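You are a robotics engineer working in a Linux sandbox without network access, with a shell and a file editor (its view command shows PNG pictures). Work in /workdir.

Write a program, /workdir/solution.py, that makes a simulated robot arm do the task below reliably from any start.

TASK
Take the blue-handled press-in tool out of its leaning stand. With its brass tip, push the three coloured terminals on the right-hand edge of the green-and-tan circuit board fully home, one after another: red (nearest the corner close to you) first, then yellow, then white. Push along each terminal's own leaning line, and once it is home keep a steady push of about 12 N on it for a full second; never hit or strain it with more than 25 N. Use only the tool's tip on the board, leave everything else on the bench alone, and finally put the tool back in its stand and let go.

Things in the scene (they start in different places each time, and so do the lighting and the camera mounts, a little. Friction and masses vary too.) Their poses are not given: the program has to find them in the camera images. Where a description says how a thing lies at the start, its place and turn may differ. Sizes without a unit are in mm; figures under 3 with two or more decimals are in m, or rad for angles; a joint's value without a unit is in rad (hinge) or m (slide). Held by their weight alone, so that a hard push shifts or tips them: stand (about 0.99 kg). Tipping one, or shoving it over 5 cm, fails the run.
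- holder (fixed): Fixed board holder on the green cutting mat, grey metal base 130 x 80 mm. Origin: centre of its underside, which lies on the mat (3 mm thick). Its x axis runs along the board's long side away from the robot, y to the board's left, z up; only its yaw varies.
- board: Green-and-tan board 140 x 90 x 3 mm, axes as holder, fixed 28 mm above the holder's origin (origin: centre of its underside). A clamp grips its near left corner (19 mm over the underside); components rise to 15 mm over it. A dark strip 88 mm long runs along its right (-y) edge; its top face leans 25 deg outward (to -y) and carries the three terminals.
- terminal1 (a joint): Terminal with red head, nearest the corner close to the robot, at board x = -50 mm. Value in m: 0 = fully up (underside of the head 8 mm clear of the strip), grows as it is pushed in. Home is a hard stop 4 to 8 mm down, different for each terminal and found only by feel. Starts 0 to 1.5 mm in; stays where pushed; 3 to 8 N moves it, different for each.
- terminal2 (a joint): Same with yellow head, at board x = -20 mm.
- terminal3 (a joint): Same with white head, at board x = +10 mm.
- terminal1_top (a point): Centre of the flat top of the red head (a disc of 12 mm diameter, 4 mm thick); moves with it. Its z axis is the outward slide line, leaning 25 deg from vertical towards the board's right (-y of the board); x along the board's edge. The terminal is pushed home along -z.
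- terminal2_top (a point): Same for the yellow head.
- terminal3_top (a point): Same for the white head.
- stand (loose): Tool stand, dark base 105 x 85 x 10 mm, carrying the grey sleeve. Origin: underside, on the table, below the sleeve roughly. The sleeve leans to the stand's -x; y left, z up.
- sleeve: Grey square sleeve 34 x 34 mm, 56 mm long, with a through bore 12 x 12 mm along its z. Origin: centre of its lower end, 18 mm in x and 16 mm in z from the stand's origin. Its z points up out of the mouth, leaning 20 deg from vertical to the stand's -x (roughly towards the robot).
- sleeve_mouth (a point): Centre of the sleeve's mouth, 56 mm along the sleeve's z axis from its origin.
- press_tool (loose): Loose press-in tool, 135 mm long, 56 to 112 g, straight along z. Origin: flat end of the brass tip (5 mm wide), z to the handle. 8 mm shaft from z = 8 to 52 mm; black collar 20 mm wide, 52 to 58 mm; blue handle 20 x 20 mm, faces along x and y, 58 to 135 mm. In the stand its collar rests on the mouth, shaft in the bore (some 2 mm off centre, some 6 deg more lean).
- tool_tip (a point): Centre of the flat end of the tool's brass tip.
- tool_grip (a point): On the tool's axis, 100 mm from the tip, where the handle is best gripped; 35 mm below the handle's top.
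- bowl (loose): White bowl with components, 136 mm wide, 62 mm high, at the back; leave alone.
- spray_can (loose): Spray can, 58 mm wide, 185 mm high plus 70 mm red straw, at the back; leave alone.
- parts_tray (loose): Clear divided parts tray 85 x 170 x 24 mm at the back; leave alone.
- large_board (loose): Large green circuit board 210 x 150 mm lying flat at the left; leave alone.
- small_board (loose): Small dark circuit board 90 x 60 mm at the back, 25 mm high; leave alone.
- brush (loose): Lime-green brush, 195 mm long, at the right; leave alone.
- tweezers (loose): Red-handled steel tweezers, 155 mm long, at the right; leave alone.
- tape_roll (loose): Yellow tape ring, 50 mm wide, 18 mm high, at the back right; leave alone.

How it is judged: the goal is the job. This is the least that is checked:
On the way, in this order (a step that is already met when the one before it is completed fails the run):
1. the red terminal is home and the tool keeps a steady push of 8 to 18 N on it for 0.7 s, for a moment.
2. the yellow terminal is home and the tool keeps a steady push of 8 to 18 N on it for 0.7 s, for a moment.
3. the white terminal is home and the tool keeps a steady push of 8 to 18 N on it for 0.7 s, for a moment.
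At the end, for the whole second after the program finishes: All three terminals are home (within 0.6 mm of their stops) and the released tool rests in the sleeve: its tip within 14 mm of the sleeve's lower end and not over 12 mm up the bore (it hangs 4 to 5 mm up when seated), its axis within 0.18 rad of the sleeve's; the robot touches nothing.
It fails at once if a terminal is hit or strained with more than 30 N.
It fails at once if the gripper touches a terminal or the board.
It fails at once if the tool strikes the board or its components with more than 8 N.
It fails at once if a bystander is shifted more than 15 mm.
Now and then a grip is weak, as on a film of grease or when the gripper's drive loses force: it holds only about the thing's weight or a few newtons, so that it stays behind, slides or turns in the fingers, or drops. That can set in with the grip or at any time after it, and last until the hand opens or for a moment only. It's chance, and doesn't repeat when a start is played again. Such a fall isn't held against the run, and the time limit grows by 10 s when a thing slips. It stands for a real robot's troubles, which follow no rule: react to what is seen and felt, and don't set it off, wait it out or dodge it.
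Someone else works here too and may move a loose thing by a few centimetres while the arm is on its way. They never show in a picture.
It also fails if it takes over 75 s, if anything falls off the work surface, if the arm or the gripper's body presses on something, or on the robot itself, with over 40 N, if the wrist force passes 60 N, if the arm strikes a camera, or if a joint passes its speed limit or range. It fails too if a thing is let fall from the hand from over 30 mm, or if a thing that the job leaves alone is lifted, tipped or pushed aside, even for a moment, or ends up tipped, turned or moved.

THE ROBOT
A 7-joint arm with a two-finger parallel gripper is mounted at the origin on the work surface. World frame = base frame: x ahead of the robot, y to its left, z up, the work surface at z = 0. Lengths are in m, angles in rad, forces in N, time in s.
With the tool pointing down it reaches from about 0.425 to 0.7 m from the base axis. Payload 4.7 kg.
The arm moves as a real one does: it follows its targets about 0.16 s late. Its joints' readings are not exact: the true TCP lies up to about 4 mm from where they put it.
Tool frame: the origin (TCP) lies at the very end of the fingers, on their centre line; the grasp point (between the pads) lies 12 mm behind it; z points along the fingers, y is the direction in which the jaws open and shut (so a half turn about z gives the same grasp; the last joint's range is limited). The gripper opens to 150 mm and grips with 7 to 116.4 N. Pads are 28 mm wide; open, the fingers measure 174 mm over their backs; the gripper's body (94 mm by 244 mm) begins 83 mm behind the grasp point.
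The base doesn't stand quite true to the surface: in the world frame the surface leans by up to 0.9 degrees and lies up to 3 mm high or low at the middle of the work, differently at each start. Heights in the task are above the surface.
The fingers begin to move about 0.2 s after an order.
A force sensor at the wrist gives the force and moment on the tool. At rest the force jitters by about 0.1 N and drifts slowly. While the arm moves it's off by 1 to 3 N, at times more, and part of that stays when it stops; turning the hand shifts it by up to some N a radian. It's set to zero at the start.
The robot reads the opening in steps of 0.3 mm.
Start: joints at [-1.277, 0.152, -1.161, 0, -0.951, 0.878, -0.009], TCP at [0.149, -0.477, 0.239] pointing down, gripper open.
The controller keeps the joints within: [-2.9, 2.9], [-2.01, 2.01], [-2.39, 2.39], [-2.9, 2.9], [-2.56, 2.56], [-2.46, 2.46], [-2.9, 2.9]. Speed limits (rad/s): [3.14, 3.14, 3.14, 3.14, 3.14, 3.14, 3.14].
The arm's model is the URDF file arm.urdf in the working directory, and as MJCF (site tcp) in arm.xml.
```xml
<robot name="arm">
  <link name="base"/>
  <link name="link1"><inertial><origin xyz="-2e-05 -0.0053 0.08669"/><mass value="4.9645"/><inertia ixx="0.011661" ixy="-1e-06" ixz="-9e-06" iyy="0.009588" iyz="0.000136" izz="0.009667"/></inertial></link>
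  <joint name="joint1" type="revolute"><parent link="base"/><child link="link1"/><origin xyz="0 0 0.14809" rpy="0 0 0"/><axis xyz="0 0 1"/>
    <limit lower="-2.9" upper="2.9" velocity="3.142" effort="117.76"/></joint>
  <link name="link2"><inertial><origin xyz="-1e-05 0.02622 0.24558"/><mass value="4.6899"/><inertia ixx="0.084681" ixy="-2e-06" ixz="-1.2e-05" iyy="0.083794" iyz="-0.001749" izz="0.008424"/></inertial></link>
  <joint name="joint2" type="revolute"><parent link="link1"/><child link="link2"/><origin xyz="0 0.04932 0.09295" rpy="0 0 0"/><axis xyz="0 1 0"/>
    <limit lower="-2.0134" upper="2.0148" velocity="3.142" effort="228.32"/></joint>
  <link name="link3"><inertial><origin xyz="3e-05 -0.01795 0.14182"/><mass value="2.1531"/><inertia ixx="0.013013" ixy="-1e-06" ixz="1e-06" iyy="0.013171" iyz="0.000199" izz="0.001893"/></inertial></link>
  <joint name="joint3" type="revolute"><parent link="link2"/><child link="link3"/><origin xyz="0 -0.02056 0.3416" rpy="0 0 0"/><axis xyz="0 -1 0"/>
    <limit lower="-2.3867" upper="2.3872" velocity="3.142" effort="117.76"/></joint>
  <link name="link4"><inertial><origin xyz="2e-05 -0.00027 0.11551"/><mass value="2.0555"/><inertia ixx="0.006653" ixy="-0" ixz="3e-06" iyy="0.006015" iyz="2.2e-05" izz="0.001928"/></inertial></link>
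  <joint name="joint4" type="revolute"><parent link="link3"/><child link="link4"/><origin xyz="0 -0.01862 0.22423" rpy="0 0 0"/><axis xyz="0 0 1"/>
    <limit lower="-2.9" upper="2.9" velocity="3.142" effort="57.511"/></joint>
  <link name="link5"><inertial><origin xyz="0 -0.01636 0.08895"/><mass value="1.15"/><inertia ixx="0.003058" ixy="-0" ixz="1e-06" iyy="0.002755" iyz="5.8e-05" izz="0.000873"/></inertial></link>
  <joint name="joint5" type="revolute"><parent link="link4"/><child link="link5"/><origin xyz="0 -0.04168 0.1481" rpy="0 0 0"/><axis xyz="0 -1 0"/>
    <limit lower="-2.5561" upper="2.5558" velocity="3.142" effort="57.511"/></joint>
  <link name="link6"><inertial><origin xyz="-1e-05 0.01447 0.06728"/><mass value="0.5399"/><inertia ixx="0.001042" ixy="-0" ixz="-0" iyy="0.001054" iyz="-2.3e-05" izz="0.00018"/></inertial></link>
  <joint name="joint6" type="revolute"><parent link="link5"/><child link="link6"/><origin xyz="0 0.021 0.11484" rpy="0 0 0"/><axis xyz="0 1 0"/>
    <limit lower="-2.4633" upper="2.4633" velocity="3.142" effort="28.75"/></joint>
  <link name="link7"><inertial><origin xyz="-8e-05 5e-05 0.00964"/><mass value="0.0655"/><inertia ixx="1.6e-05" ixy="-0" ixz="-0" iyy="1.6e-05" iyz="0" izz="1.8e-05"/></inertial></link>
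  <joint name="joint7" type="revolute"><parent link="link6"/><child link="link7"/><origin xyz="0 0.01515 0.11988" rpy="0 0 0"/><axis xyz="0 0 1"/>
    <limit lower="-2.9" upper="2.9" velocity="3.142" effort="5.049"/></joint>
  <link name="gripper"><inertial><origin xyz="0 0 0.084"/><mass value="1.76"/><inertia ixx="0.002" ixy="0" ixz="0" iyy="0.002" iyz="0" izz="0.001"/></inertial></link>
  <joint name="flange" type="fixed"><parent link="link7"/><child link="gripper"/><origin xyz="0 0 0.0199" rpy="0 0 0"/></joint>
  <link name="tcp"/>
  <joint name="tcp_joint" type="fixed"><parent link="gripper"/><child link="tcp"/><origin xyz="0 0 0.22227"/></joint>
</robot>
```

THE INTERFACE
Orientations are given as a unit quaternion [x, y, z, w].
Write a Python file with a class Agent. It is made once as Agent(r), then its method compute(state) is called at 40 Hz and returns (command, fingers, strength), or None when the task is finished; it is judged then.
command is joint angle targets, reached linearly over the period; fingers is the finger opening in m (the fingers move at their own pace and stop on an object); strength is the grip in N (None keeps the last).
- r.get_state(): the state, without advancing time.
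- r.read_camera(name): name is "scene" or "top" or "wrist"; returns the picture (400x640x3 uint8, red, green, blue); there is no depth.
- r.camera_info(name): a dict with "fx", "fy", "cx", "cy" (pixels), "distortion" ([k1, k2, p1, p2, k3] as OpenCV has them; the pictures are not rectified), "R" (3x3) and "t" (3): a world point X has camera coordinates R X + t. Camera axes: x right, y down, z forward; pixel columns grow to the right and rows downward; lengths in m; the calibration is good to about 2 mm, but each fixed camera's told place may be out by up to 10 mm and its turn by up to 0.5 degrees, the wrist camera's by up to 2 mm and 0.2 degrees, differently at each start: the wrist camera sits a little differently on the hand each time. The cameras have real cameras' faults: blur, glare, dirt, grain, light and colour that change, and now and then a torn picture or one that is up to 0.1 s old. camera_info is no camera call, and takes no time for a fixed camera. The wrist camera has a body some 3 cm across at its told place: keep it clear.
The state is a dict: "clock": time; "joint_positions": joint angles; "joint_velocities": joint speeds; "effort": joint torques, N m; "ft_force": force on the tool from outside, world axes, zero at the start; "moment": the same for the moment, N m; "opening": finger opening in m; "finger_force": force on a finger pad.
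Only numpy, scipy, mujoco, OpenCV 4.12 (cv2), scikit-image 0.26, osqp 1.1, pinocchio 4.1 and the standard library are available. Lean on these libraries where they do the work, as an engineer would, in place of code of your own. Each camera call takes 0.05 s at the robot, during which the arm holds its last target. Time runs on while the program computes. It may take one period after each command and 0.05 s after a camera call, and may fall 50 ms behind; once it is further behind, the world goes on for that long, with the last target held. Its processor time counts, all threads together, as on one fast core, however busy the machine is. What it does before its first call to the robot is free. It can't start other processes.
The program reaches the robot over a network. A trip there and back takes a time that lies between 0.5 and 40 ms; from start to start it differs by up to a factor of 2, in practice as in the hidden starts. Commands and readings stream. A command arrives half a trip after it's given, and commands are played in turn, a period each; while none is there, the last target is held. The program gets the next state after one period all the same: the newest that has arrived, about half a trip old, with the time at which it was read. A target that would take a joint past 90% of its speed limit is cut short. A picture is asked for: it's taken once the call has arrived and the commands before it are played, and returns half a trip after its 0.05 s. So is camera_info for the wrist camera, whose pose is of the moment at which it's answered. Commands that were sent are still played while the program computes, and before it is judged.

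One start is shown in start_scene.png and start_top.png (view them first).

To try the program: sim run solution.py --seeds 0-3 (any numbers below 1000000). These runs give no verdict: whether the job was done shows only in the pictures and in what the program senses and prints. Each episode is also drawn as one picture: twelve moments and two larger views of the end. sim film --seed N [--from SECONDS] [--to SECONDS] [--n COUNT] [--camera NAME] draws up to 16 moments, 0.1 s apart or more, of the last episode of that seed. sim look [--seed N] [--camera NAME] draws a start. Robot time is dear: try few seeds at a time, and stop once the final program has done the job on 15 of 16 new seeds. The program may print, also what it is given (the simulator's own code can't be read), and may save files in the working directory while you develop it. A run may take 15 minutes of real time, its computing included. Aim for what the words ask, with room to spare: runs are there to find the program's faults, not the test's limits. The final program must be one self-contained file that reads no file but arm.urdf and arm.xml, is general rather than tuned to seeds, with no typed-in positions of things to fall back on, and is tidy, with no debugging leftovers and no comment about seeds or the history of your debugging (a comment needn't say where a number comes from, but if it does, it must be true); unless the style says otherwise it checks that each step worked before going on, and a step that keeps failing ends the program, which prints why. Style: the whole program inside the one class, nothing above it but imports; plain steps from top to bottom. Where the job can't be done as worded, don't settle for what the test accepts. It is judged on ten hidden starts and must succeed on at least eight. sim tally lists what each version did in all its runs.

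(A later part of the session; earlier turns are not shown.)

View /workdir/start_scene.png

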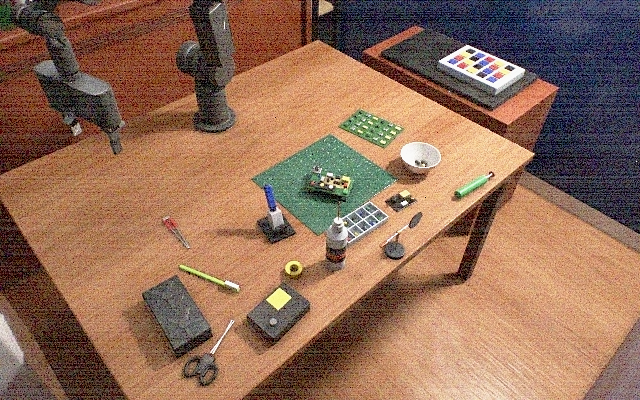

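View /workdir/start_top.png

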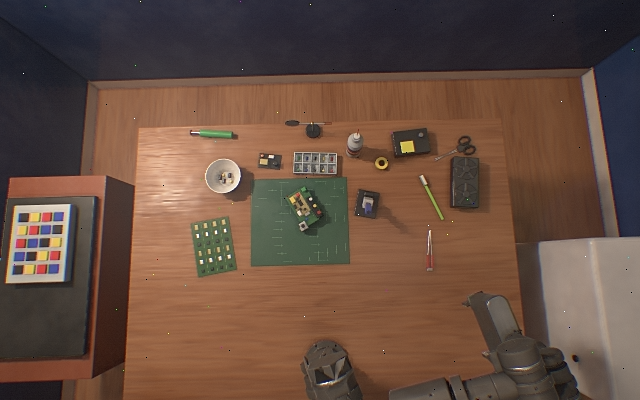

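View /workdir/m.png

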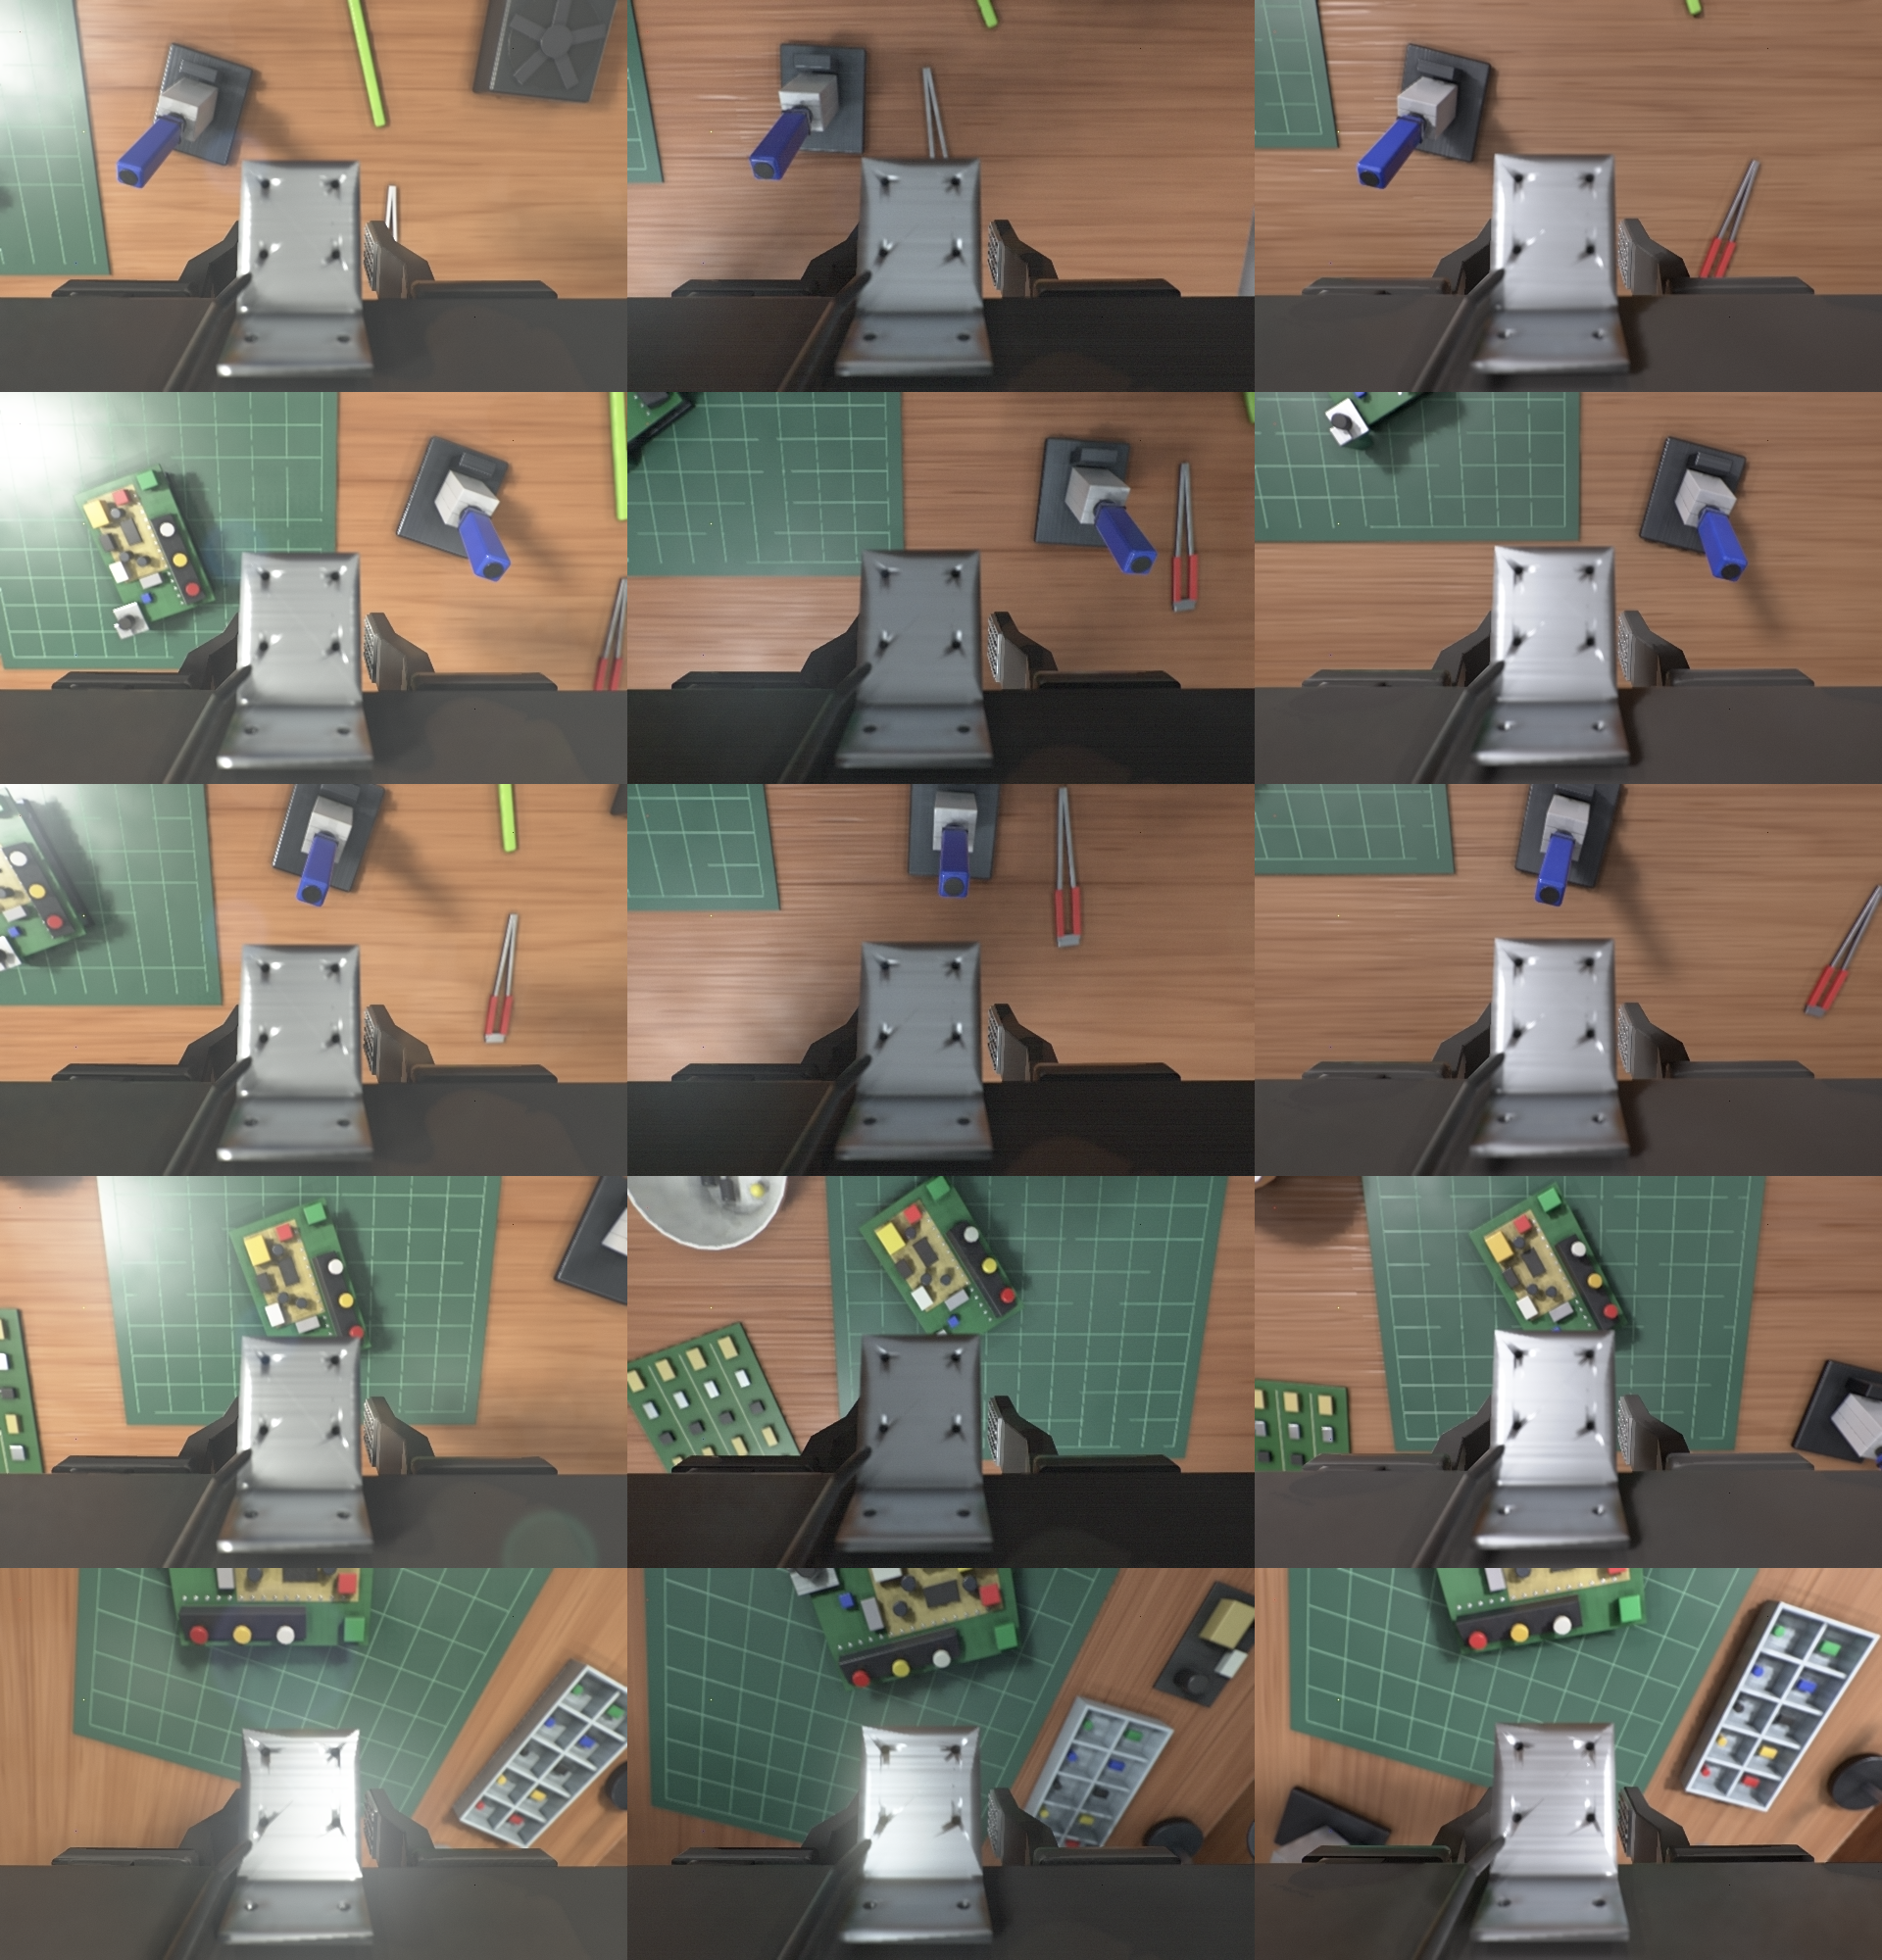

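```bash
cd /workdir; python - <<'E'
import cv2,numpy as np
m=cv2.imread('m.png')
def c(x,y,w=160,h=160): return cv2.resize(m[y:y+h,x:x+w],None,fx=4,fy=4,interpolation=cv2.INTER_CUBIC)
cv2.imwrite('z.png',np.vstack([np.hstack([c(105,35),c(740,35),c(1375,35)]),np.hstack([c(385,440),c(1040,440),c(1650,440)]),np.hstack([c(170,1600),c(900,1210),c(1470,1600)])]))
E
```

View /workdir/z.png

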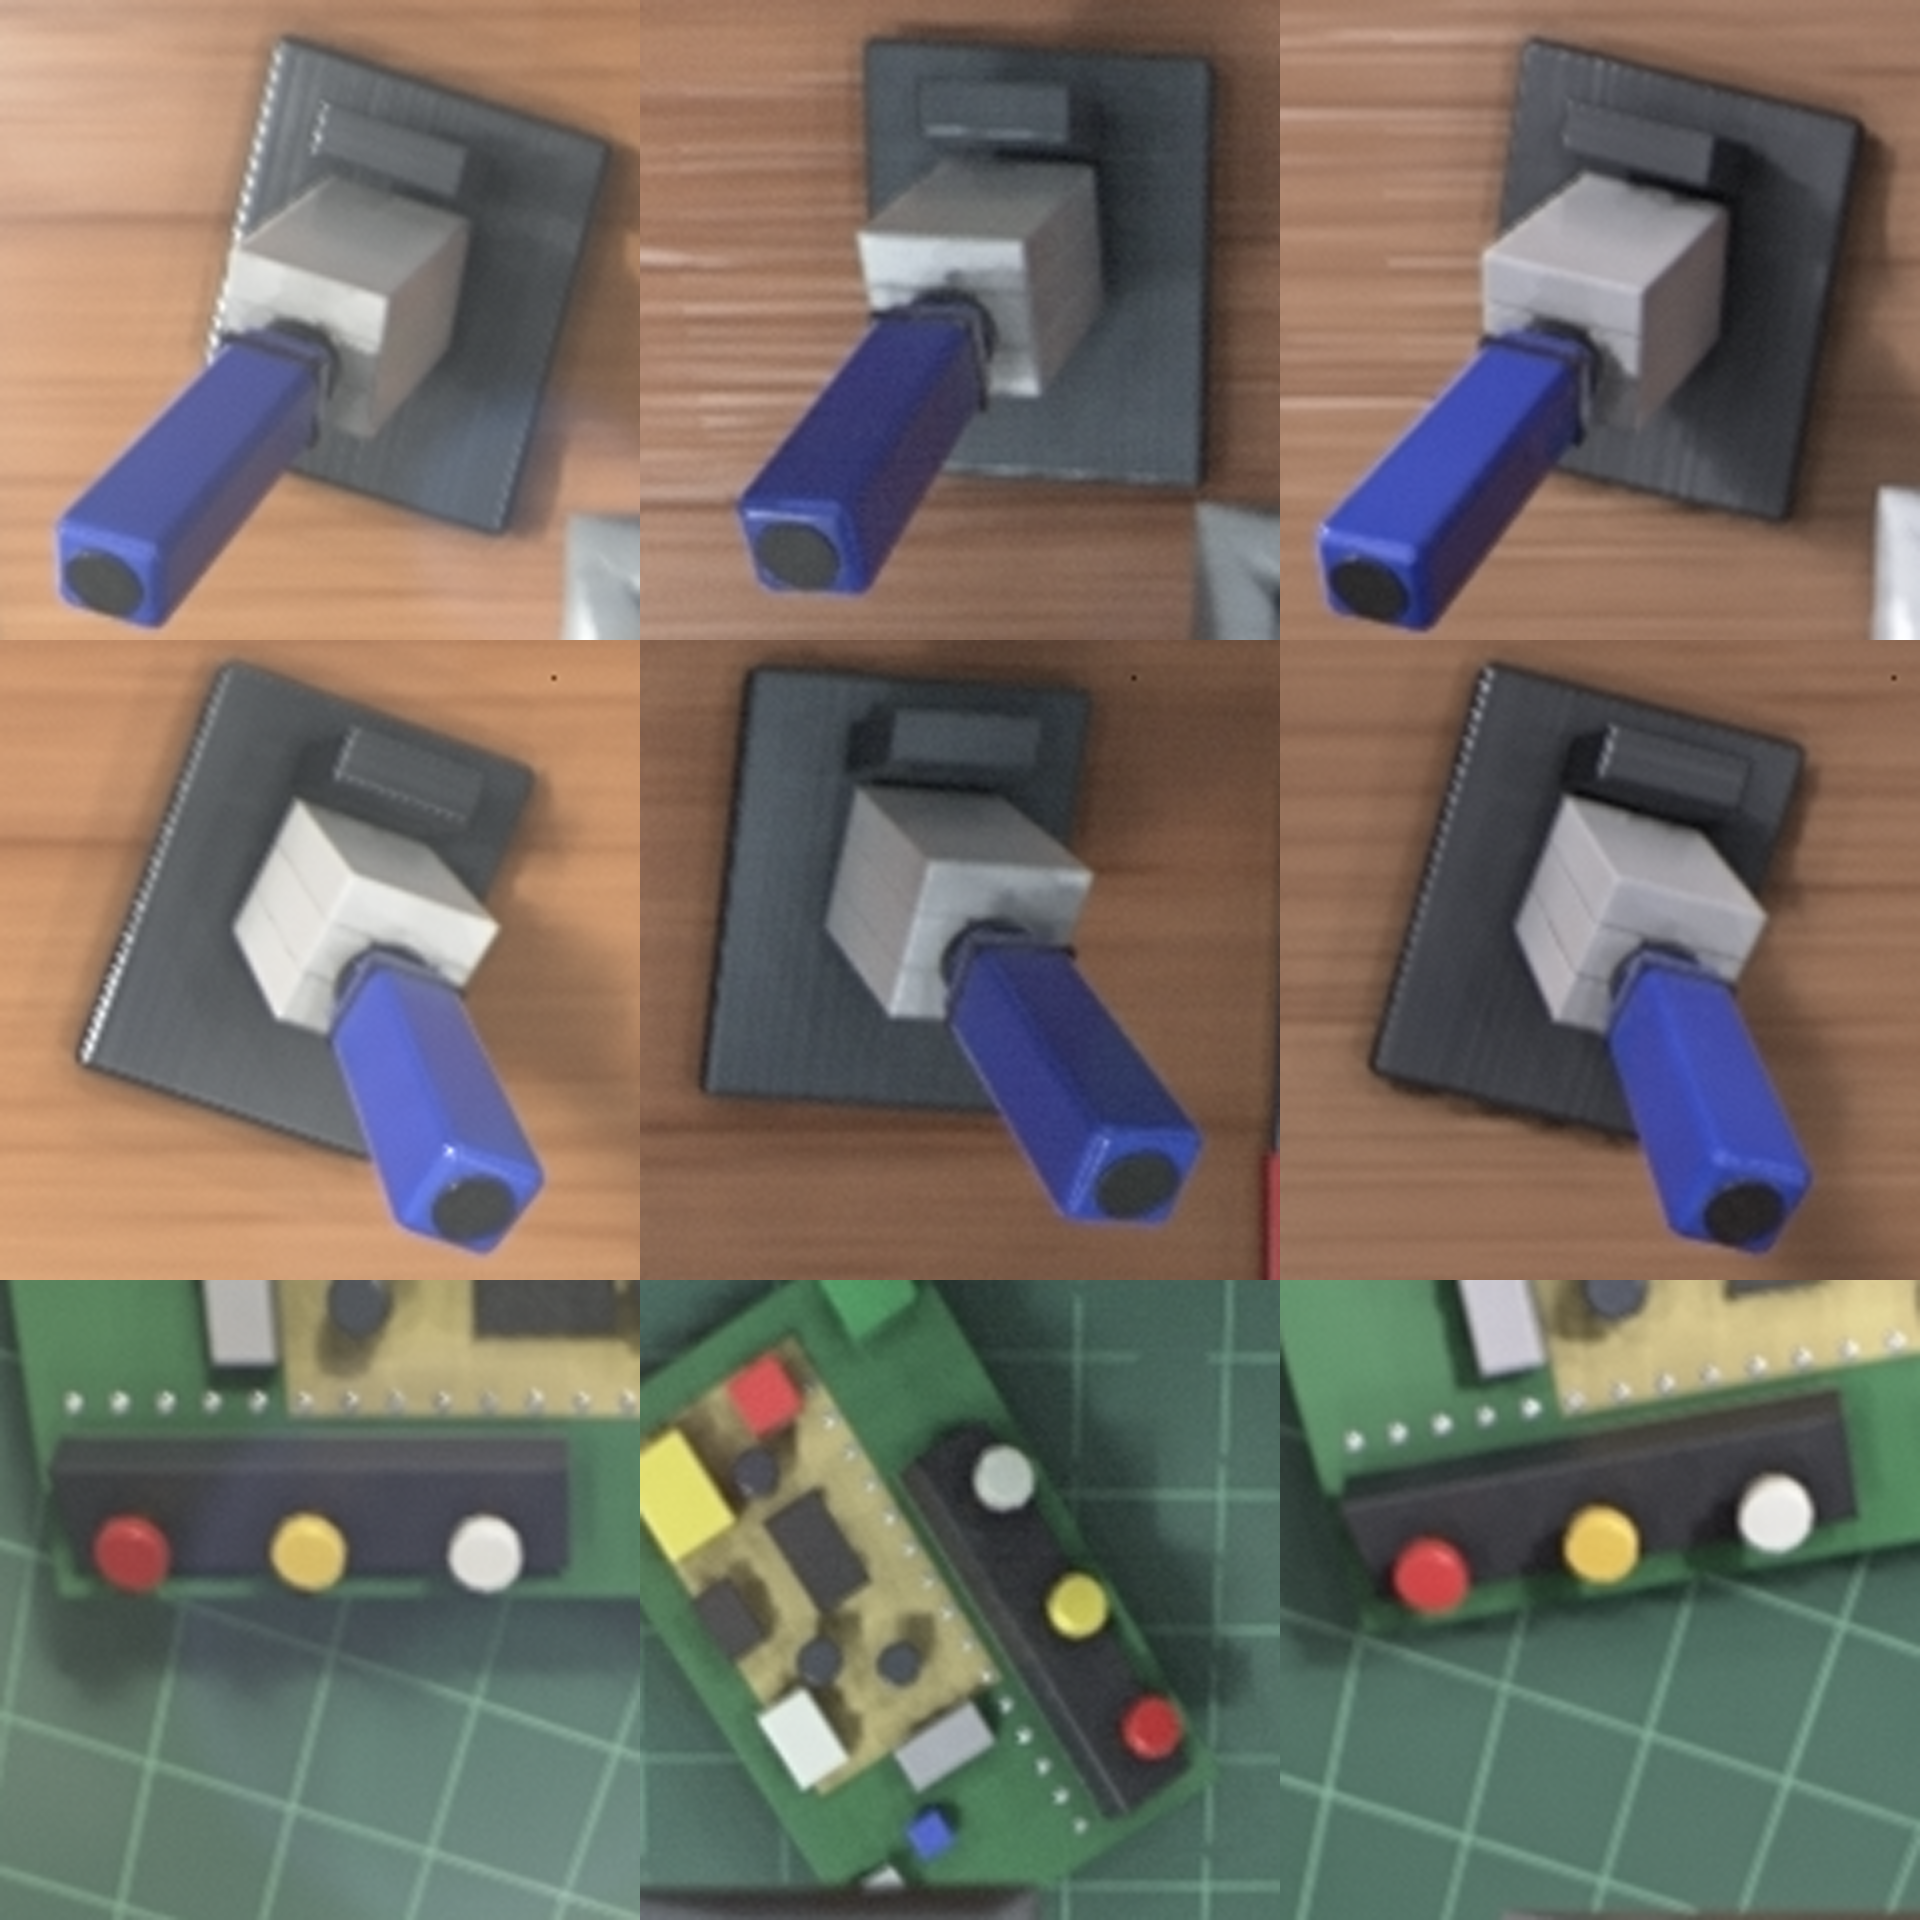

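```bash
cd /workdir; cat > dev/vis.py <<'E'
import numpy as np, cv2, itertools
from types import SimpleNamespace as NS
from scipy.optimize import least_squares
from scipy.spatial.transform import Rotation as Rot
def pose(p=(0,0,0),rv=(0,0,0)):
    T=np.eye(4); T[:3,:3]=cv2.Rodrigues(np.array(rv,float))[0]; T[:3,3]=p; return T
def app(T,P): return P@T[:3,:3].T+T[:3,3]
def mkview(im,c,wrist=True):
    K=np.array([[c['fx'],0,c['cx']],[0,c['fy'],c['cy']],[0,0,1]])
    rgb=cv2.undistort(im,K,np.array(c['distortion'])).astype('f')
    free=np.zeros((400,640),'u1'); free[4:-4,6:-6]=1
    if wrist: free[150:,228:376]=0; free[215:]=0
    r,g,b=cv2.split(rgb)
    f=dict(blue=b-(r+g)/2,cool=(b-r),grey=b,red=r)
    return NS(rgb=rgb,P=K@np.c_[c['R'],c['t']],free=free,f=f,eye=-np.array(c['R']).T@c['t'])
def proj(v,X):
    h=X@v.P[:,:3].T+v.P[:,3]; return h[...,:2]/h[...,2:]
def box(x,y,z0,z1,bev=0):
    c=np.array(list(itertools.product((-1,1),repeat=3)))
    h=np.array([x/2,y/2,(z1-z0)/2])
    P=np.vstack([c*(h-bev*(1-e)) for e in np.eye(3)]) if bev else c*h
    return P+[0,0,(z0+z1)/2]
def cyl(d,z0,z1):
    a=np.linspace(0,2*np.pi,24,endpoint=False)
    return np.vstack([np.c_[d/2*np.cos(a),d/2*np.sin(a),0*a+z] for z in (z0,z1)])
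def edges(v,T,pts,feat,hiders,reach):
    uv=proj(v,app(T,pts))
    h=cv2.convexHull(uv.astype('f'),returnPoints=False).ravel(); h=np.r_[h,h[0]]
    d=np.diff(uv[h],axis=0); L=np.linalg.norm(d,axis=1); S=np.r_[0,np.cumsum(L)]
    s=np.arange(.5,S[-1],max(1.5,S[-1]/120)); k=np.searchsorted(S,s)-1
    X=pts[h[k]]+((s-S[k])/L[k])[:,None]*(pts[h[k+1]]-pts[h[k]])
    n=np.c_[d[k,1],-d[k,0]]/L[k,None]
    u=proj(v,app(T,X))
    free=v.free.copy()
    for H in hiders:
        hh=cv2.convexHull(np.round(proj(v,H)).astype('i4')); cv2.fillConvexPoly(free,hh,0); cv2.polylines(free,[hh],True,0,5)
    ok=cv2.remap(free,u[None].astype('f'),None,cv2.INTER_NEAREST)[0]>0
    X,n,u=X[ok],n[ok],u[ok]
    if not len(X): return X,n,u,np.zeros(0,bool)
    t=np.arange(-reach-1,reach+1.01,.5)
    prof=cv2.remap(cv2.GaussianBlur(v.f[feat],(0,0),.7),(u[:,None]+t[:,None]*n[:,None]).astype('f'),None,cv2.INTER_CUBIC,borderMode=cv2.BORDER_REPLICATE)
    drop=prof[:,:-2]-prof[:,2:]; t=t[1:-1]
    j=1+(drop*np.exp(-.5*(t/reach)**2))[:,1:-1].argmax(1); i=np.arange(len(j))
    a,b,c=drop[i,j-1],drop[i,j],drop[i,j+1]
    off=t[j]+.5*np.clip(.5*(c-a)/np.maximum(2*b-a-c,1e-3),-1,1)
    return X,n,u+off[:,None]*n,b>3
def fit(views,parts,place,sigma,hiders=lambda T,i:[],reaches=(8,5,3,2)):
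    x=np.zeros(len(sigma)); sigma=np.array(sigma)
    for reach in reaches:
        T=place(x*sigma)
        E=[(v,*edges(v,T,p,f,hiders(T,i),reach)) for v in views for i,(p,f) in enumerate(parts)]
        def res(x):
            T=place(x*sigma)
            return np.concatenate([((proj(v,app(T,X))-u)*n).sum(1)[ok] for v,X,n,u,ok in E]+[x])
        sol=least_squares(res,x,loss='cauchy',f_scale=reach/4,max_nfev=12); x=sol.x
    r=sol.fun[:-len(x)]
    return place(x*sigma),(abs(r)<1).sum()/sum(len(e[1]) for e in E),x*sigma,E
def draw(views,bodies,E=(),size=80,k=4):
    out=[]
    for v in views:
        c=np.round(proj(v,np.vstack([b.mean(0) for b in bodies]).mean(0))).astype(int)
        im=cv2.getRectSubPix(v.rgb.astype('u1'),(2*size+1,2*size+1),(float(c[0]),float(c[1])))
        im=cv2.resize(im,None,fx=k,fy=k,interpolation=cv2.INTER_CUBIC)
        tf=lambda u:np.round(((u-c+size+.5)*k-.5)).astype('i4')
        for b in bodies: cv2.polylines(im,[cv2.convexHull(tf(proj(v,b)))],True,(0,255,0),1)
        for vv,X,n,u,ok in E:
            if vv is v:
                for p in tf(u[ok]): cv2.circle(im,tuple(map(int,p)),1,(255,0,0),-1)
        out.append(im)
    return np.hstack(out)[...,::-1]
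E
cat > dev/t1.py <<'E'
import sys,pickle,glob,time; sys.path.insert(0,'dev')
from vis import *
np.set_printoptions(precision=4,suppress=True,linewidth=200)
SL=pose((.018,0,.016),(0,-np.radians(20),0))
TL=SL@pose((.0025,0,.0045),(0,-.095,0))
base=box(.105,.085,0,.01); sleeve=app(SL,box(.034,.034,0,.056)); handle=box(.02,.02,.058,.135,.0012)
out=[]
for f,h,yaw in [('00831800',(.518,-.204),-.3),('03236705',(.408,-.264),-.05),('03756419',(.372,-.214),-.25)]:
    log,pics=pickle.load(open(f'dev/data_p1_{f}.pkl','rb'))
    V=[mkview(p['im'],p['info']) for p in pics if p['tag'] in('s1','s2','s3')][::2]
    cs=[np.argwhere(v.f['blue']>35).mean(0)[::-1] for v in V[:2]]
    X=cv2.triangulatePoints(V[0].P,V[1].P,cs[0],cs[1]).ravel(); X=X[:3]/X[3]; print('blob',X)
    S=pose(rv=(0,0,yaw)); S[:2,3]=(X-app(S@TL,handle).mean(0))[:2]
    t=time.time()
    T0=S@TL@pose((0,0,.1))
    for VV in (V[:2],V[1:],V[::2],V):
        T,q,x,E1=fit(VV,[(handle,'blue')],lambda x:T0@pose(x[:3],x[3:])@pose((0,0,-.1)),[.01]*3+[.1]*3)
        H=app(T,np.vstack([handle,cyl(.02,.052,.058)]))
        B,qb,xb,E2=fit(VV,[(base,'cool')],lambda x:S@pose(x[:3],x[3:]),[.01]*3+[.005,.005,.1],lambda T,i:[H,app(T,sleeve)])
        L,ql,xl,E3=fit(VV,[(sleeve,'grey')],lambda x:B@pose(x[:3]),[.01]*3,lambda T,i:[H])
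        rel=np.linalg.inv(L@SL)@T
        print('%.2f %.2f %.2f'%(q,qb,ql),'base',xb,'sleeve',xl,'tool in sleeve',rel[:3,3],Rot.from_matrix(rel[:3,:3]).as_rotvec())
    print(time.time()-t)
    out.append(draw(V,[app(T,handle),app(B,base),app(L,sleeve)],E1+E2+E3))
cv2.imwrite('z.png',np.vstack(out))
E
python dev/t1.py
```

View /workdir/z.png

```text
blob [ 0.5169 -0.2001  0.0953]
0.72 0.26 0.78 base [ 0.003  -0.0074 -0.0062  0.0002  0.0008 -0.0041] sleeve [0.002  0.0009 0.0006] tool in sleeve [0.0019 0.0003 0.0032] [ 0.0178 -0.0897 -0.2103]
0.66 0.49 0.59 base [ 0.0022 -0.0061 -0.006   0.1069  0.0001 -0.011 ] sleeve [ 0.0038  0.0021 -0.0058] tool in sleeve [-0.0046 -0.0029  0.0091] [-0.1063 -0.0274  0.0779]
0.67 0.43 0.89 base [-0.     -0.0066 -0.0082 -0.0005  0.     -0.0106] sleeve [ 0.006  -0.0005  0.0044] tool in sleeve [-0.008   0.0028  0.0012] [ 0.0268 -0.0228  0.0216]
0.60 0.37 0.88 base [-0.001  -0.0067 -0.0069  0.0003  0.0014 -0.009 ] sleeve [ 0.0064 -0.0001  0.0007] tool in sleeve [-0.0052  0.0018  0.0047] [ 0.0209 -0.0312 -0.0583]
0.47379088401794434
blob [ 0.414  -0.2735  0.1154]
0.62 0.69 0.39 base [ 0.0097 -0.0019  0.0032 -0.0004  0.1731 -0.0156] sleeve [ 0.004  -0.0003  0.0045] tool in sleeve [-0.0143  0.0004  0.0033] [ 0.0463 -0.2638 -0.3002]
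0.70 0.87 0.26 base [ 0.01   -0.0019 -0.0032  0.1803  0.0005 -0.0149] sleeve [0.007  0.0049 0.0084] tool in sleeve [-0.0225 -0.0044  0.004 ] [-0.1882 -0.0211  0.146 ]
0.65 0.80 0.63 base [ 0.0105 -0.0021 -0.0045  0.     -0.0005 -0.0108] sleeve [-0.0021 -0.0002  0.0063] tool in sleeve [-0.0141  0.0035  0.0041] [ 0.0266 -0.018   0.0369]
0.60 0.68 0.91 base [ 0.0102 -0.0022 -0.0042  0.0014  0.0003 -0.0097] sleeve [-0.0096  0.0001  0.0033] tool in sleeve [-0.0059 -0.0015  0.0038] [-0.0108 -0.018   0.0185]
0.4679751396179199
blob [ 0.3742 -0.2034  0.1013]
0.58 0.75 0.34 base [ 0.0104 -0.0018 -0.0042 -0.0001  0.139   0.0089] sleeve [ 0.0037 -0.0003  0.0039] tool in sleeve [-0.0155 -0.0002  0.0037] [-0.0338 -0.2386  0.3341]
0.74 0.79 0.97 base [ 0.0105 -0.0021 -0.0104  0.0005  0.0005  0.009 ] sleeve [-0.0095 -0.0004  0.0014] tool in sleeve [-0.006  -0.0015  0.005 ] [-0.004  -0.0349  0.076 ]
0.73 0.94 0.49 base [ 0.012  -0.0024 -0.0074 -0.151  -0.0606  0.0078] sleeve [-0.0093 -0.004  -0.0008] tool in sleeve [-0.0071  0.0073  0.0048] [ 0.1938  0.0358 -0.1409]
0.61 0.68 0.50 base [ 0.0113 -0.002  -0.0097  0.0005  0.0003  0.0139] sleeve [ 0.0061 -0.0005  0.0082] tool in sleeve [-0.0239  0.0027  0.0051] [ 0.0233 -0.0268 -0.0258]
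0.4933817386627197
```

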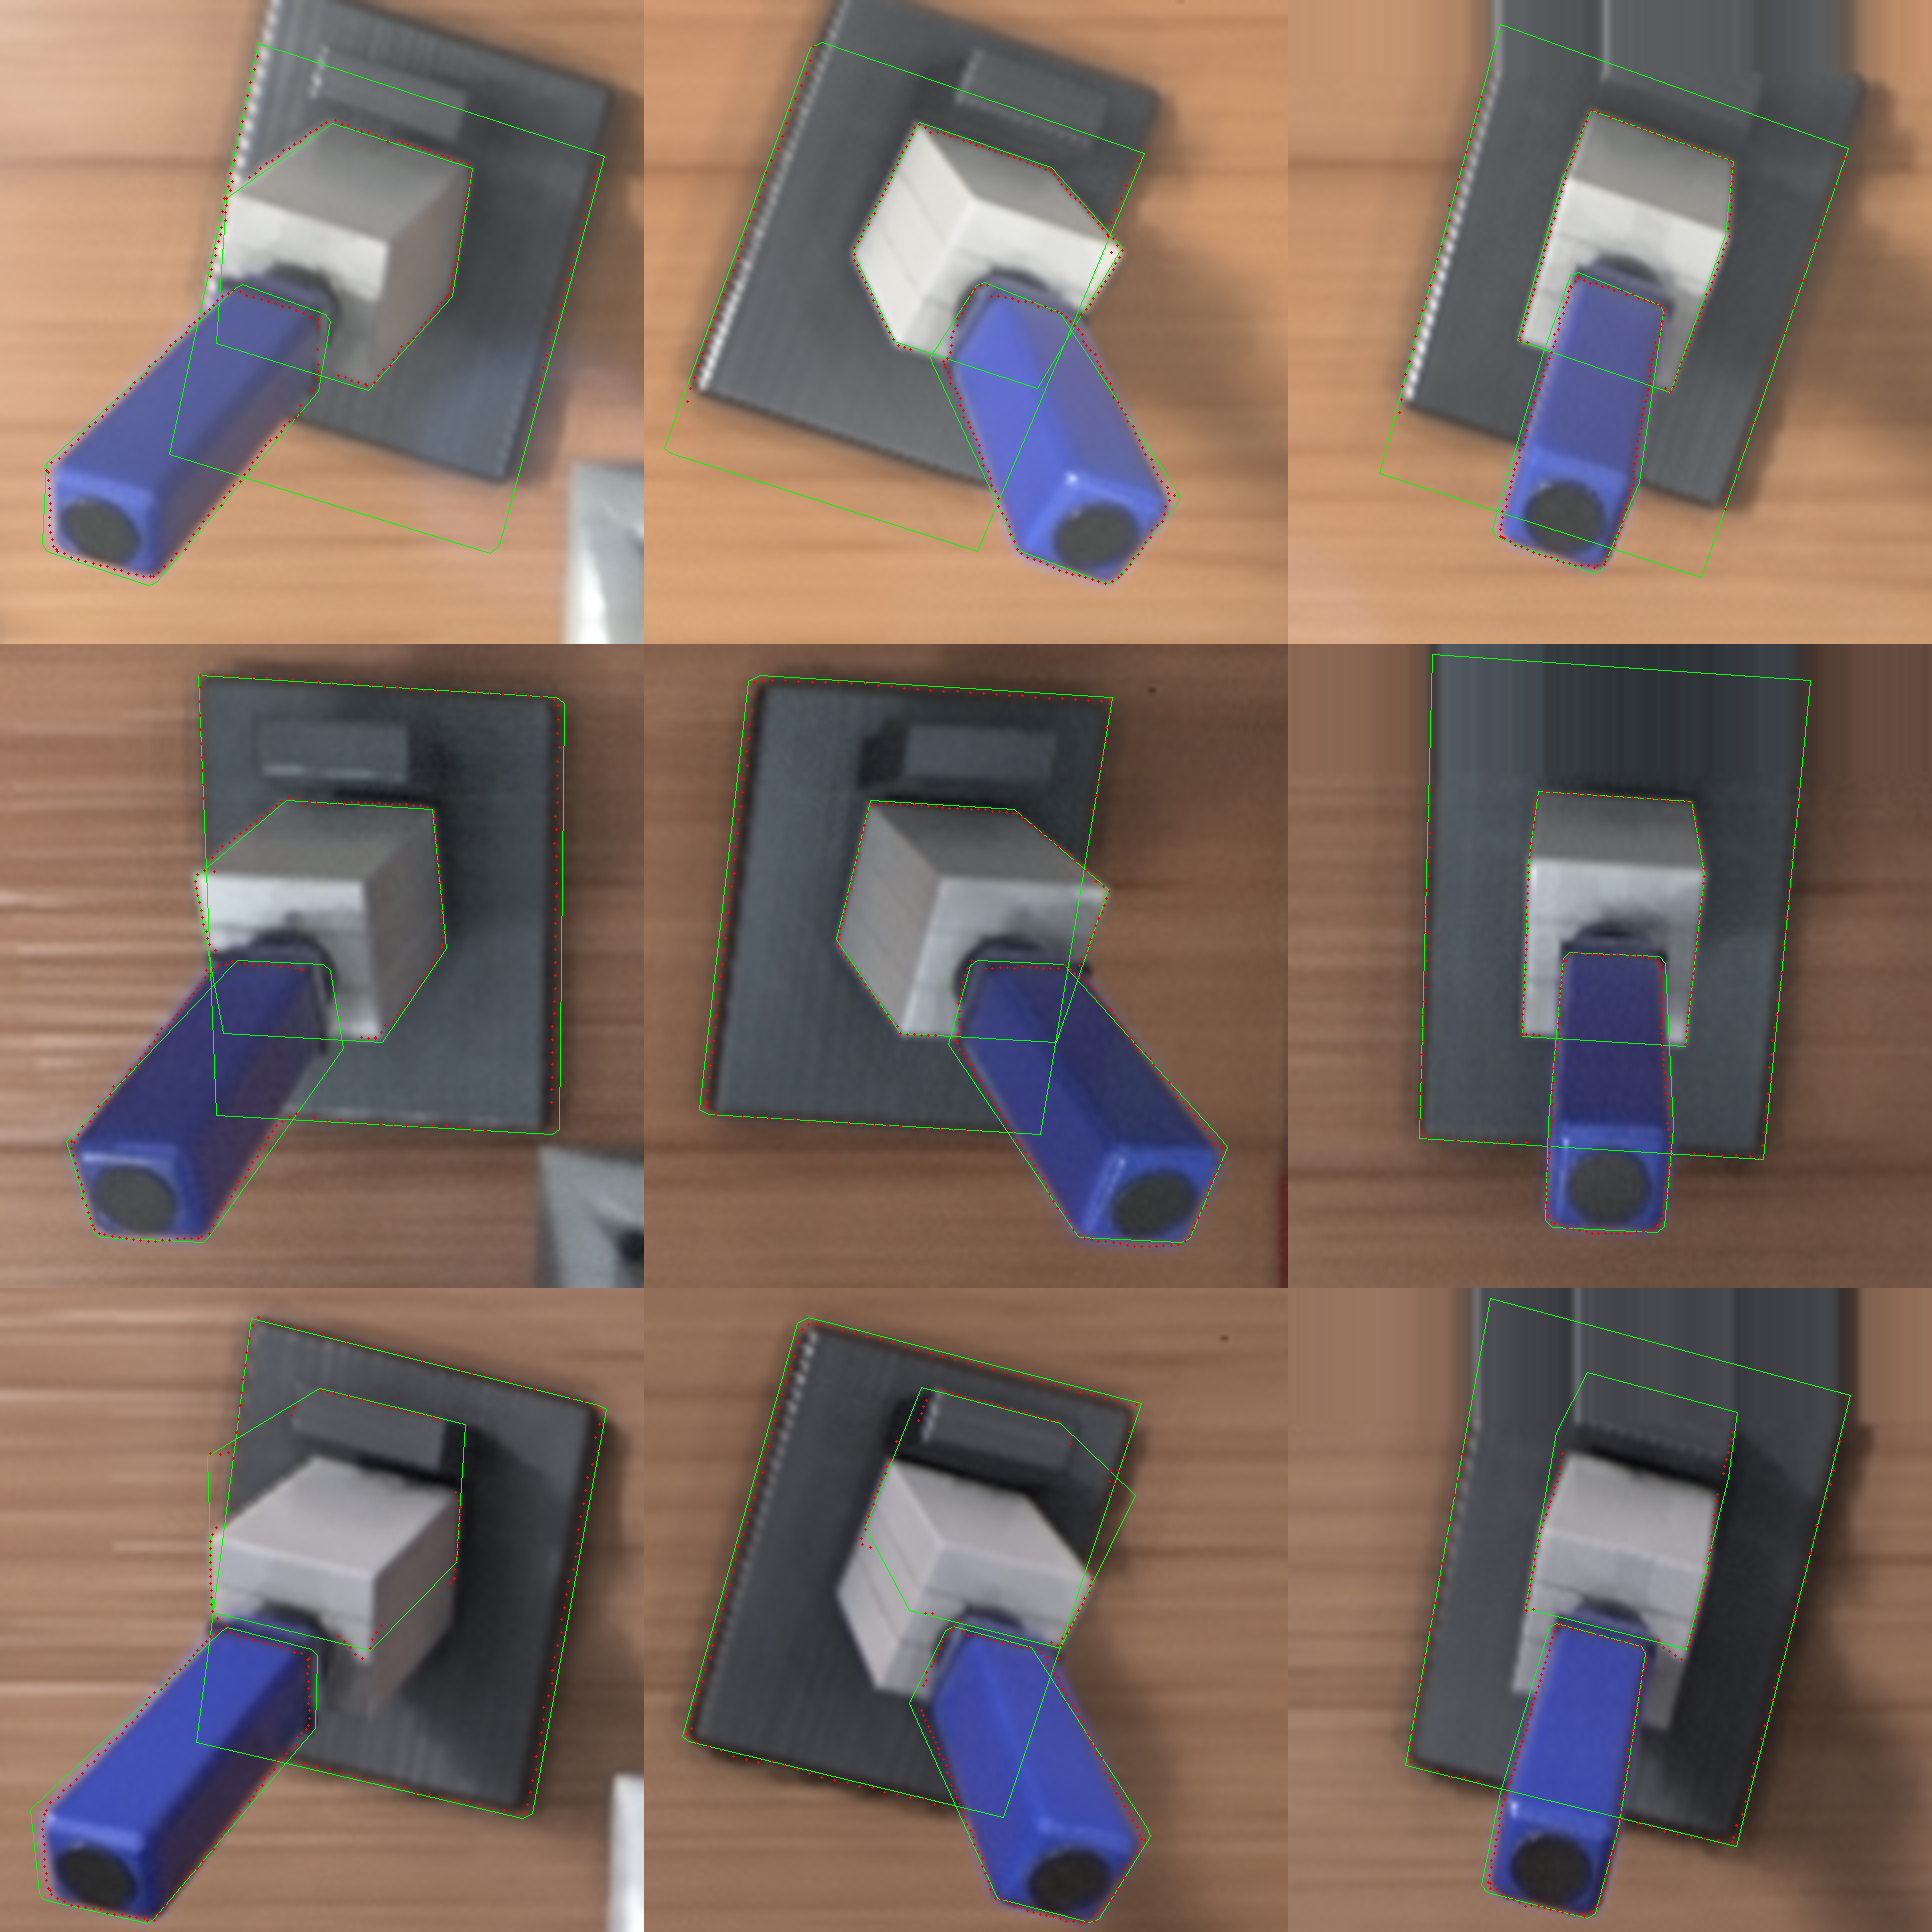

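```bash
cd /workdir; python - <<'E'
import re
s=open('dev/vis.py').read()
s=s.replace("""            return np.concatenate([((proj(v,app(T,X))-u)*n).sum(1)[ok] for v,X,n,u,ok in E]+[x])
        sol=least_squares(res,x,loss='cauchy',f_scale=reach/4,max_nfev=12); x=sol.x
    r=sol.fun[:-len(x)]""","""            return np.concatenate([((proj(v,app(T,X))-u)*n).sum(1)[ok] for v,X,n,u,ok in E])
        for _ in range(2):
            w=1/np.hypot(1,res(x)/(reach/3))
            x=least_squares(lambda x:np.r_[w*res(x),x],x,method='lm',max_nfev=30).x
    r=res(x)""")
open('dev/vis.py','w').write(s)
E
cat > dev/t2.py <<'E'
import sys,pickle,glob,time,mujoco; sys.path.insert(0,'dev')
from vis import *
np.set_printoptions(precision=1,suppress=True,linewidth=200)
m=mujoco.MjModel.from_xml_path('arm.xml'); d=mujoco.MjData(m)
def fk(q):
    d.qpos[:]=q; mujoco.mj_kinematics(m,d); T=np.eye(4); T[:3,3]=d.site_xpos[0]; T[:3,:3]=d.site_xmat[0].reshape(3,3); return T
SL=pose((.018,0,.016),(0,-np.radians(20),0))
TL=SL@pose((.0025,0,.0045),(0,-.095,0))
base=box(.105,.085,0,.01)+[.01,0,0]; sleeve=app(SL,box(.034,.034,0,.056)); handle=box(.02,.02,.059,.135,.0012)
out=[]
for f,h,yaw in [('00831800',(.518,-.204),-.3),('03236705',(.408,-.264),-.05),('03756419',(.372,-.214),-.25)]:
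    log,pics=pickle.load(open(f'dev/data_p1_{f}.pkl','rb'))
    PP=[p for p in pics if p['tag'] in('s1','s2','s3')]
    V=[mkview(p['im'],p['info']) for p in PP]
    cs=[np.argwhere(v.f['blue']>35).mean(0)[::-1] for v in V[:4:2]]
    X=cv2.triangulatePoints(V[0].P,V[2].P,cs[0],cs[1]).ravel(); X=X[:3]/X[3]; print('blob',X*1e3)
    S=pose(rv=(0,0,yaw)); S[:2,3]=(X-app(S@TL,handle).mean(0))[:2]
    T0=S@TL@pose((0,0,.1))
    T,q,x,E1=fit(V,[(handle,'blue')],lambda x:T0@pose(x[:3],x[3:])@pose((0,0,-.1)),[.01]*3+[.1]*3)
    H=app(T,np.vstack([handle,cyl(.02,.052,.058)]))
    for v,p in zip(V,PP):
        B,qb,xb,E2=fit([v],[(base,'cool')],lambda x:pose(x[:3])@S@pose(rv=(0,0,x[3])),[.01]*3+[.1],lambda T,i:[H,app(T,sleeve)],(8,8,5,3,2))
        L,ql,xl,E3=fit([v],[(sleeve,'grey')],lambda x:pose(x[:3])@S@pose(rv=(0,0,xb[3])),[.01]*3,lambda T,i:[H],(8,8,5,3,2))
        _,qh,xh,E3=fit([v],[(handle,'blue')],lambda x:pose(x[:3])@S@pose(rv=(0,0,xb[3]))@TL,[.01]*3,reaches=(8,8,5,3,2))
        _,qa,xa,E2=fit([v],[(base,'cool'),(sleeve,'grey')],lambda x:pose((*x[:2],0))@S@pose(rv=(0,0,x[2])),[.01]*2+[.1],lambda T,i:[H,app(T,sleeve)][:2-i],(8,8,5,3,2))
        print(p['tag'],'%.2f %.2f %.2f %.2f'%(qb,ql,qh,qa),'base',xb*1e3,'sleeve',xl*1e3,'handle',xh*1e3,'z0',xa*1e3,'cam',app(np.linalg.inv(fk(p['q'])),v.eye)*1e3,(p['q']-p['qc'])*1e3)
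E
python dev/t2.py
```

```text
blob [ 516.9 -200.1   95.3]
s1 0.99 0.89 0.97 0.71 base [  4.4  -6.5 -11.3 -14.9] sleeve [ 3.8 -8.5 -3.7] handle [ -1.6   3.6 -30.2] z0 [ 3.5 -9.4 -6.7] cam [ -76.7   -3.7 -201.8] [ 0.2  0.  -0.   0.   0.1 -0.2 -0.5]
s1 0.95 0.86 0.95 0.68 base [  4.5  -6.3 -11.5 -16.1] sleeve [ 3.7 -8.6 -3.2] handle [ -1.7   3.8 -30.7] z0 [ 3.5 -9.4 -8.7] cam [ -76.7   -3.7 -201.8] [ 0.2  0.  -0.   0.   0.  -0.2 -0.5]
s2 0.98 0.99 0.95 0.71 base [  1.8  -9.4 -11.5 -13.3] sleeve [ 2.4 -7.2 -4.4] handle [ -2.1 -18.  -25.3] z0 [ 1.8 -6.   0.7] cam [ -76.7   -3.7 -201.9] [-0.4  0.   0.  -0.3 -0.1  0.2  0. ]
s2 0.98 0.99 0.93 0.68 base [  1.8  -9.4 -11.2 -12.5] sleeve [ 2.4 -7.2 -4.4] handle [ -2.1 -17.6 -24.6] z0 [ 1.9 -6.  -1.1] cam [ -76.7   -3.7 -201.9] [-0.3  0.   0.  -0.2 -0.1  0.2  0. ]
s3 0.97 1.00 0.88 0.78 base [  3.2  -7.9  -9.  -13.4] sleeve [ 2.9 -8.4 -5.7] handle [ -0.3  -8.3 -28.2] z0 [ 2.5 -8.2 -3.4] cam [ -76.7   -3.7 -201.8] [ 0.3  0.  -0.   0.6  0.  -0.2  0. ]
s3 0.99 1.00 0.88 0.83 base [  3.3  -7.9  -8.8 -15.4] sleeve [ 2.9 -8.4 -5.7] handle [ -0.3  -8.2 -28.5] z0 [ 2.6 -8.2 -1.2] cam [ -76.7   -3.7 -201.8] [ 0.1 -0.  -0.   0.6  0.  -0.1  0. ]
blob [ 414.  -273.5  115.4]
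s1 0.92 0.91 0.92 0.67 base [  0.7   1.1  -7.9 -26.8] sleeve [ 1.2 -1.1 -3.1] handle [ -3.    9.2 -24.2] z0 [  0.6  -1.6 -33.9] cam [ -76.7   -3.7 -201.8] [-2.7  0.  -0.  -0.4 -0.   0.1 -0.7]
s1 0.92 0.92 0.88 0.73 base [  0.6   0.8  -7.7 -23.8] sleeve [ 1.1 -1.5 -2.5] handle [ -3.    9.2 -24.2] z0 [  0.7  -1.8 -35.3] cam [ -76.7   -3.7 -201.8] [-1.9  0.  -0.  -0.4 -0.   0.  -0.7]
s2 0.90 1.00 0.93 0.68 base [-0.7 -5.5 -8.6 -7.7] sleeve [-0.1 -2.6 -1.8] handle [ -3.6 -13.6 -21.2] z0 [-0.5 -2.4  8.7] cam [ -76.7   -3.7 -201.9] [ 0.1  0.   0.  -0.4  0.3  0.5  0.2]
s2 0.88 0.99 0.89 0.69 base [-0.7 -5.4 -8.3 -7.2] sleeve [-0.1 -2.6 -1.8] handle [ -3.7 -13.8 -21.7] z0 [-0.5 -2.4 11.1] cam [ -76.7   -3.7 -201.8] [ 0.   0.   0.1 -0.4  0.3  0.4  0.2]
s3 1.00 0.99 0.89 0.95 base [ -0.1  -2.2  -6.6 -10.9] sleeve [ 0.4 -2.2 -0.9] handle [ -1.5  -2.6 -22.4] z0 [  0.3  -2.2 -10.3] cam [ -76.7   -3.7 -201.8] [-0.9 -0.   0.   0.1 -0.1 -0.1  0.1]
s3 1.00 0.98 0.88 0.94 base [ -0.   -2.2  -6.4 -13.3] sleeve [ 0.3 -2.2 -0.9] handle [ -1.7  -2.7 -23.7] z0 [  0.2  -2.2 -10.4] cam [ -76.7   -3.7 -201.8] [-0.7 -0.   0.   0.1 -0.1 -0.1  0. ]
blob [ 374.2 -203.4  101.3]
s1 0.99 0.90 0.90 0.59 base [  1.7   0.6 -14.3   0.6] sleeve [ 1.  -2.5 -7.8] handle [ -5.5   9.6 -30.9] z0 [ 0.3 -4.5 -1. ] cam [ -76.7   -3.7 -201.8] [-0.  -0.  -0.1  0.   0.   0.1 -0.6]
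s1 0.98 0.90 0.88 0.58 base [  1.7   0.6 -14.3   1.9] sleeve [ 1.  -2.6 -7.5] handle [ -5.5   9.7 -31. ] z0 [ 0.4 -4.5 -0.1] cam [ -76.7   -3.7 -201.8] [-0.  -0.  -0.   0.  -0.   0.  -0.6]
s2 0.92 1.00 0.97 0.56 base [ -0.6  -4.  -12.4  15.7] sleeve [-0.2 -1.8 -6.2] handle [ -5.6 -11.  -26.3] z0 [-0.7 -0.2 17.7] cam [ -76.7   -3.7 -201.8] [-0.4  0.   0.  -1.4  0.3  0.5  0. ]
s2 0.94 1.00 0.98 0.58 base [ -0.5  -4.  -12.8  14.2] sleeve [-0.2 -1.8 -6. ] handle [ -5.7 -11.1 -26.6] z0 [-0.7 -0.2 16.8] cam [ -76.7   -3.7 -201.8] [-0.4  0.   0.  -1.4  0.4  0.4  0. ]
s3 0.99 1.00 0.88 0.80 base [  0.5  -2.3 -11.8   7.1] sleeve [ 0.3 -2.9 -5.7] handle [ -3.8  -1.9 -28.9] z0 [-0.1 -3.  24.9] cam [ -76.7   -3.7 -201.8] [-1.4  0.  -0.   0.1 -0.  -0.2  0.1]
s3 0.99 1.00 0.90 0.81 base [  0.5  -2.4 -11.5   9.5] sleeve [ 0.3 -3.  -5.6] handle [ -3.8  -1.8 -29.1] z0 [-0.1 -3.1 28.2] cam [ -76.7   -3.7 -201.8] [-1.4 -0.  -0.   0.1 -0.1 -0.2  0.1]
```

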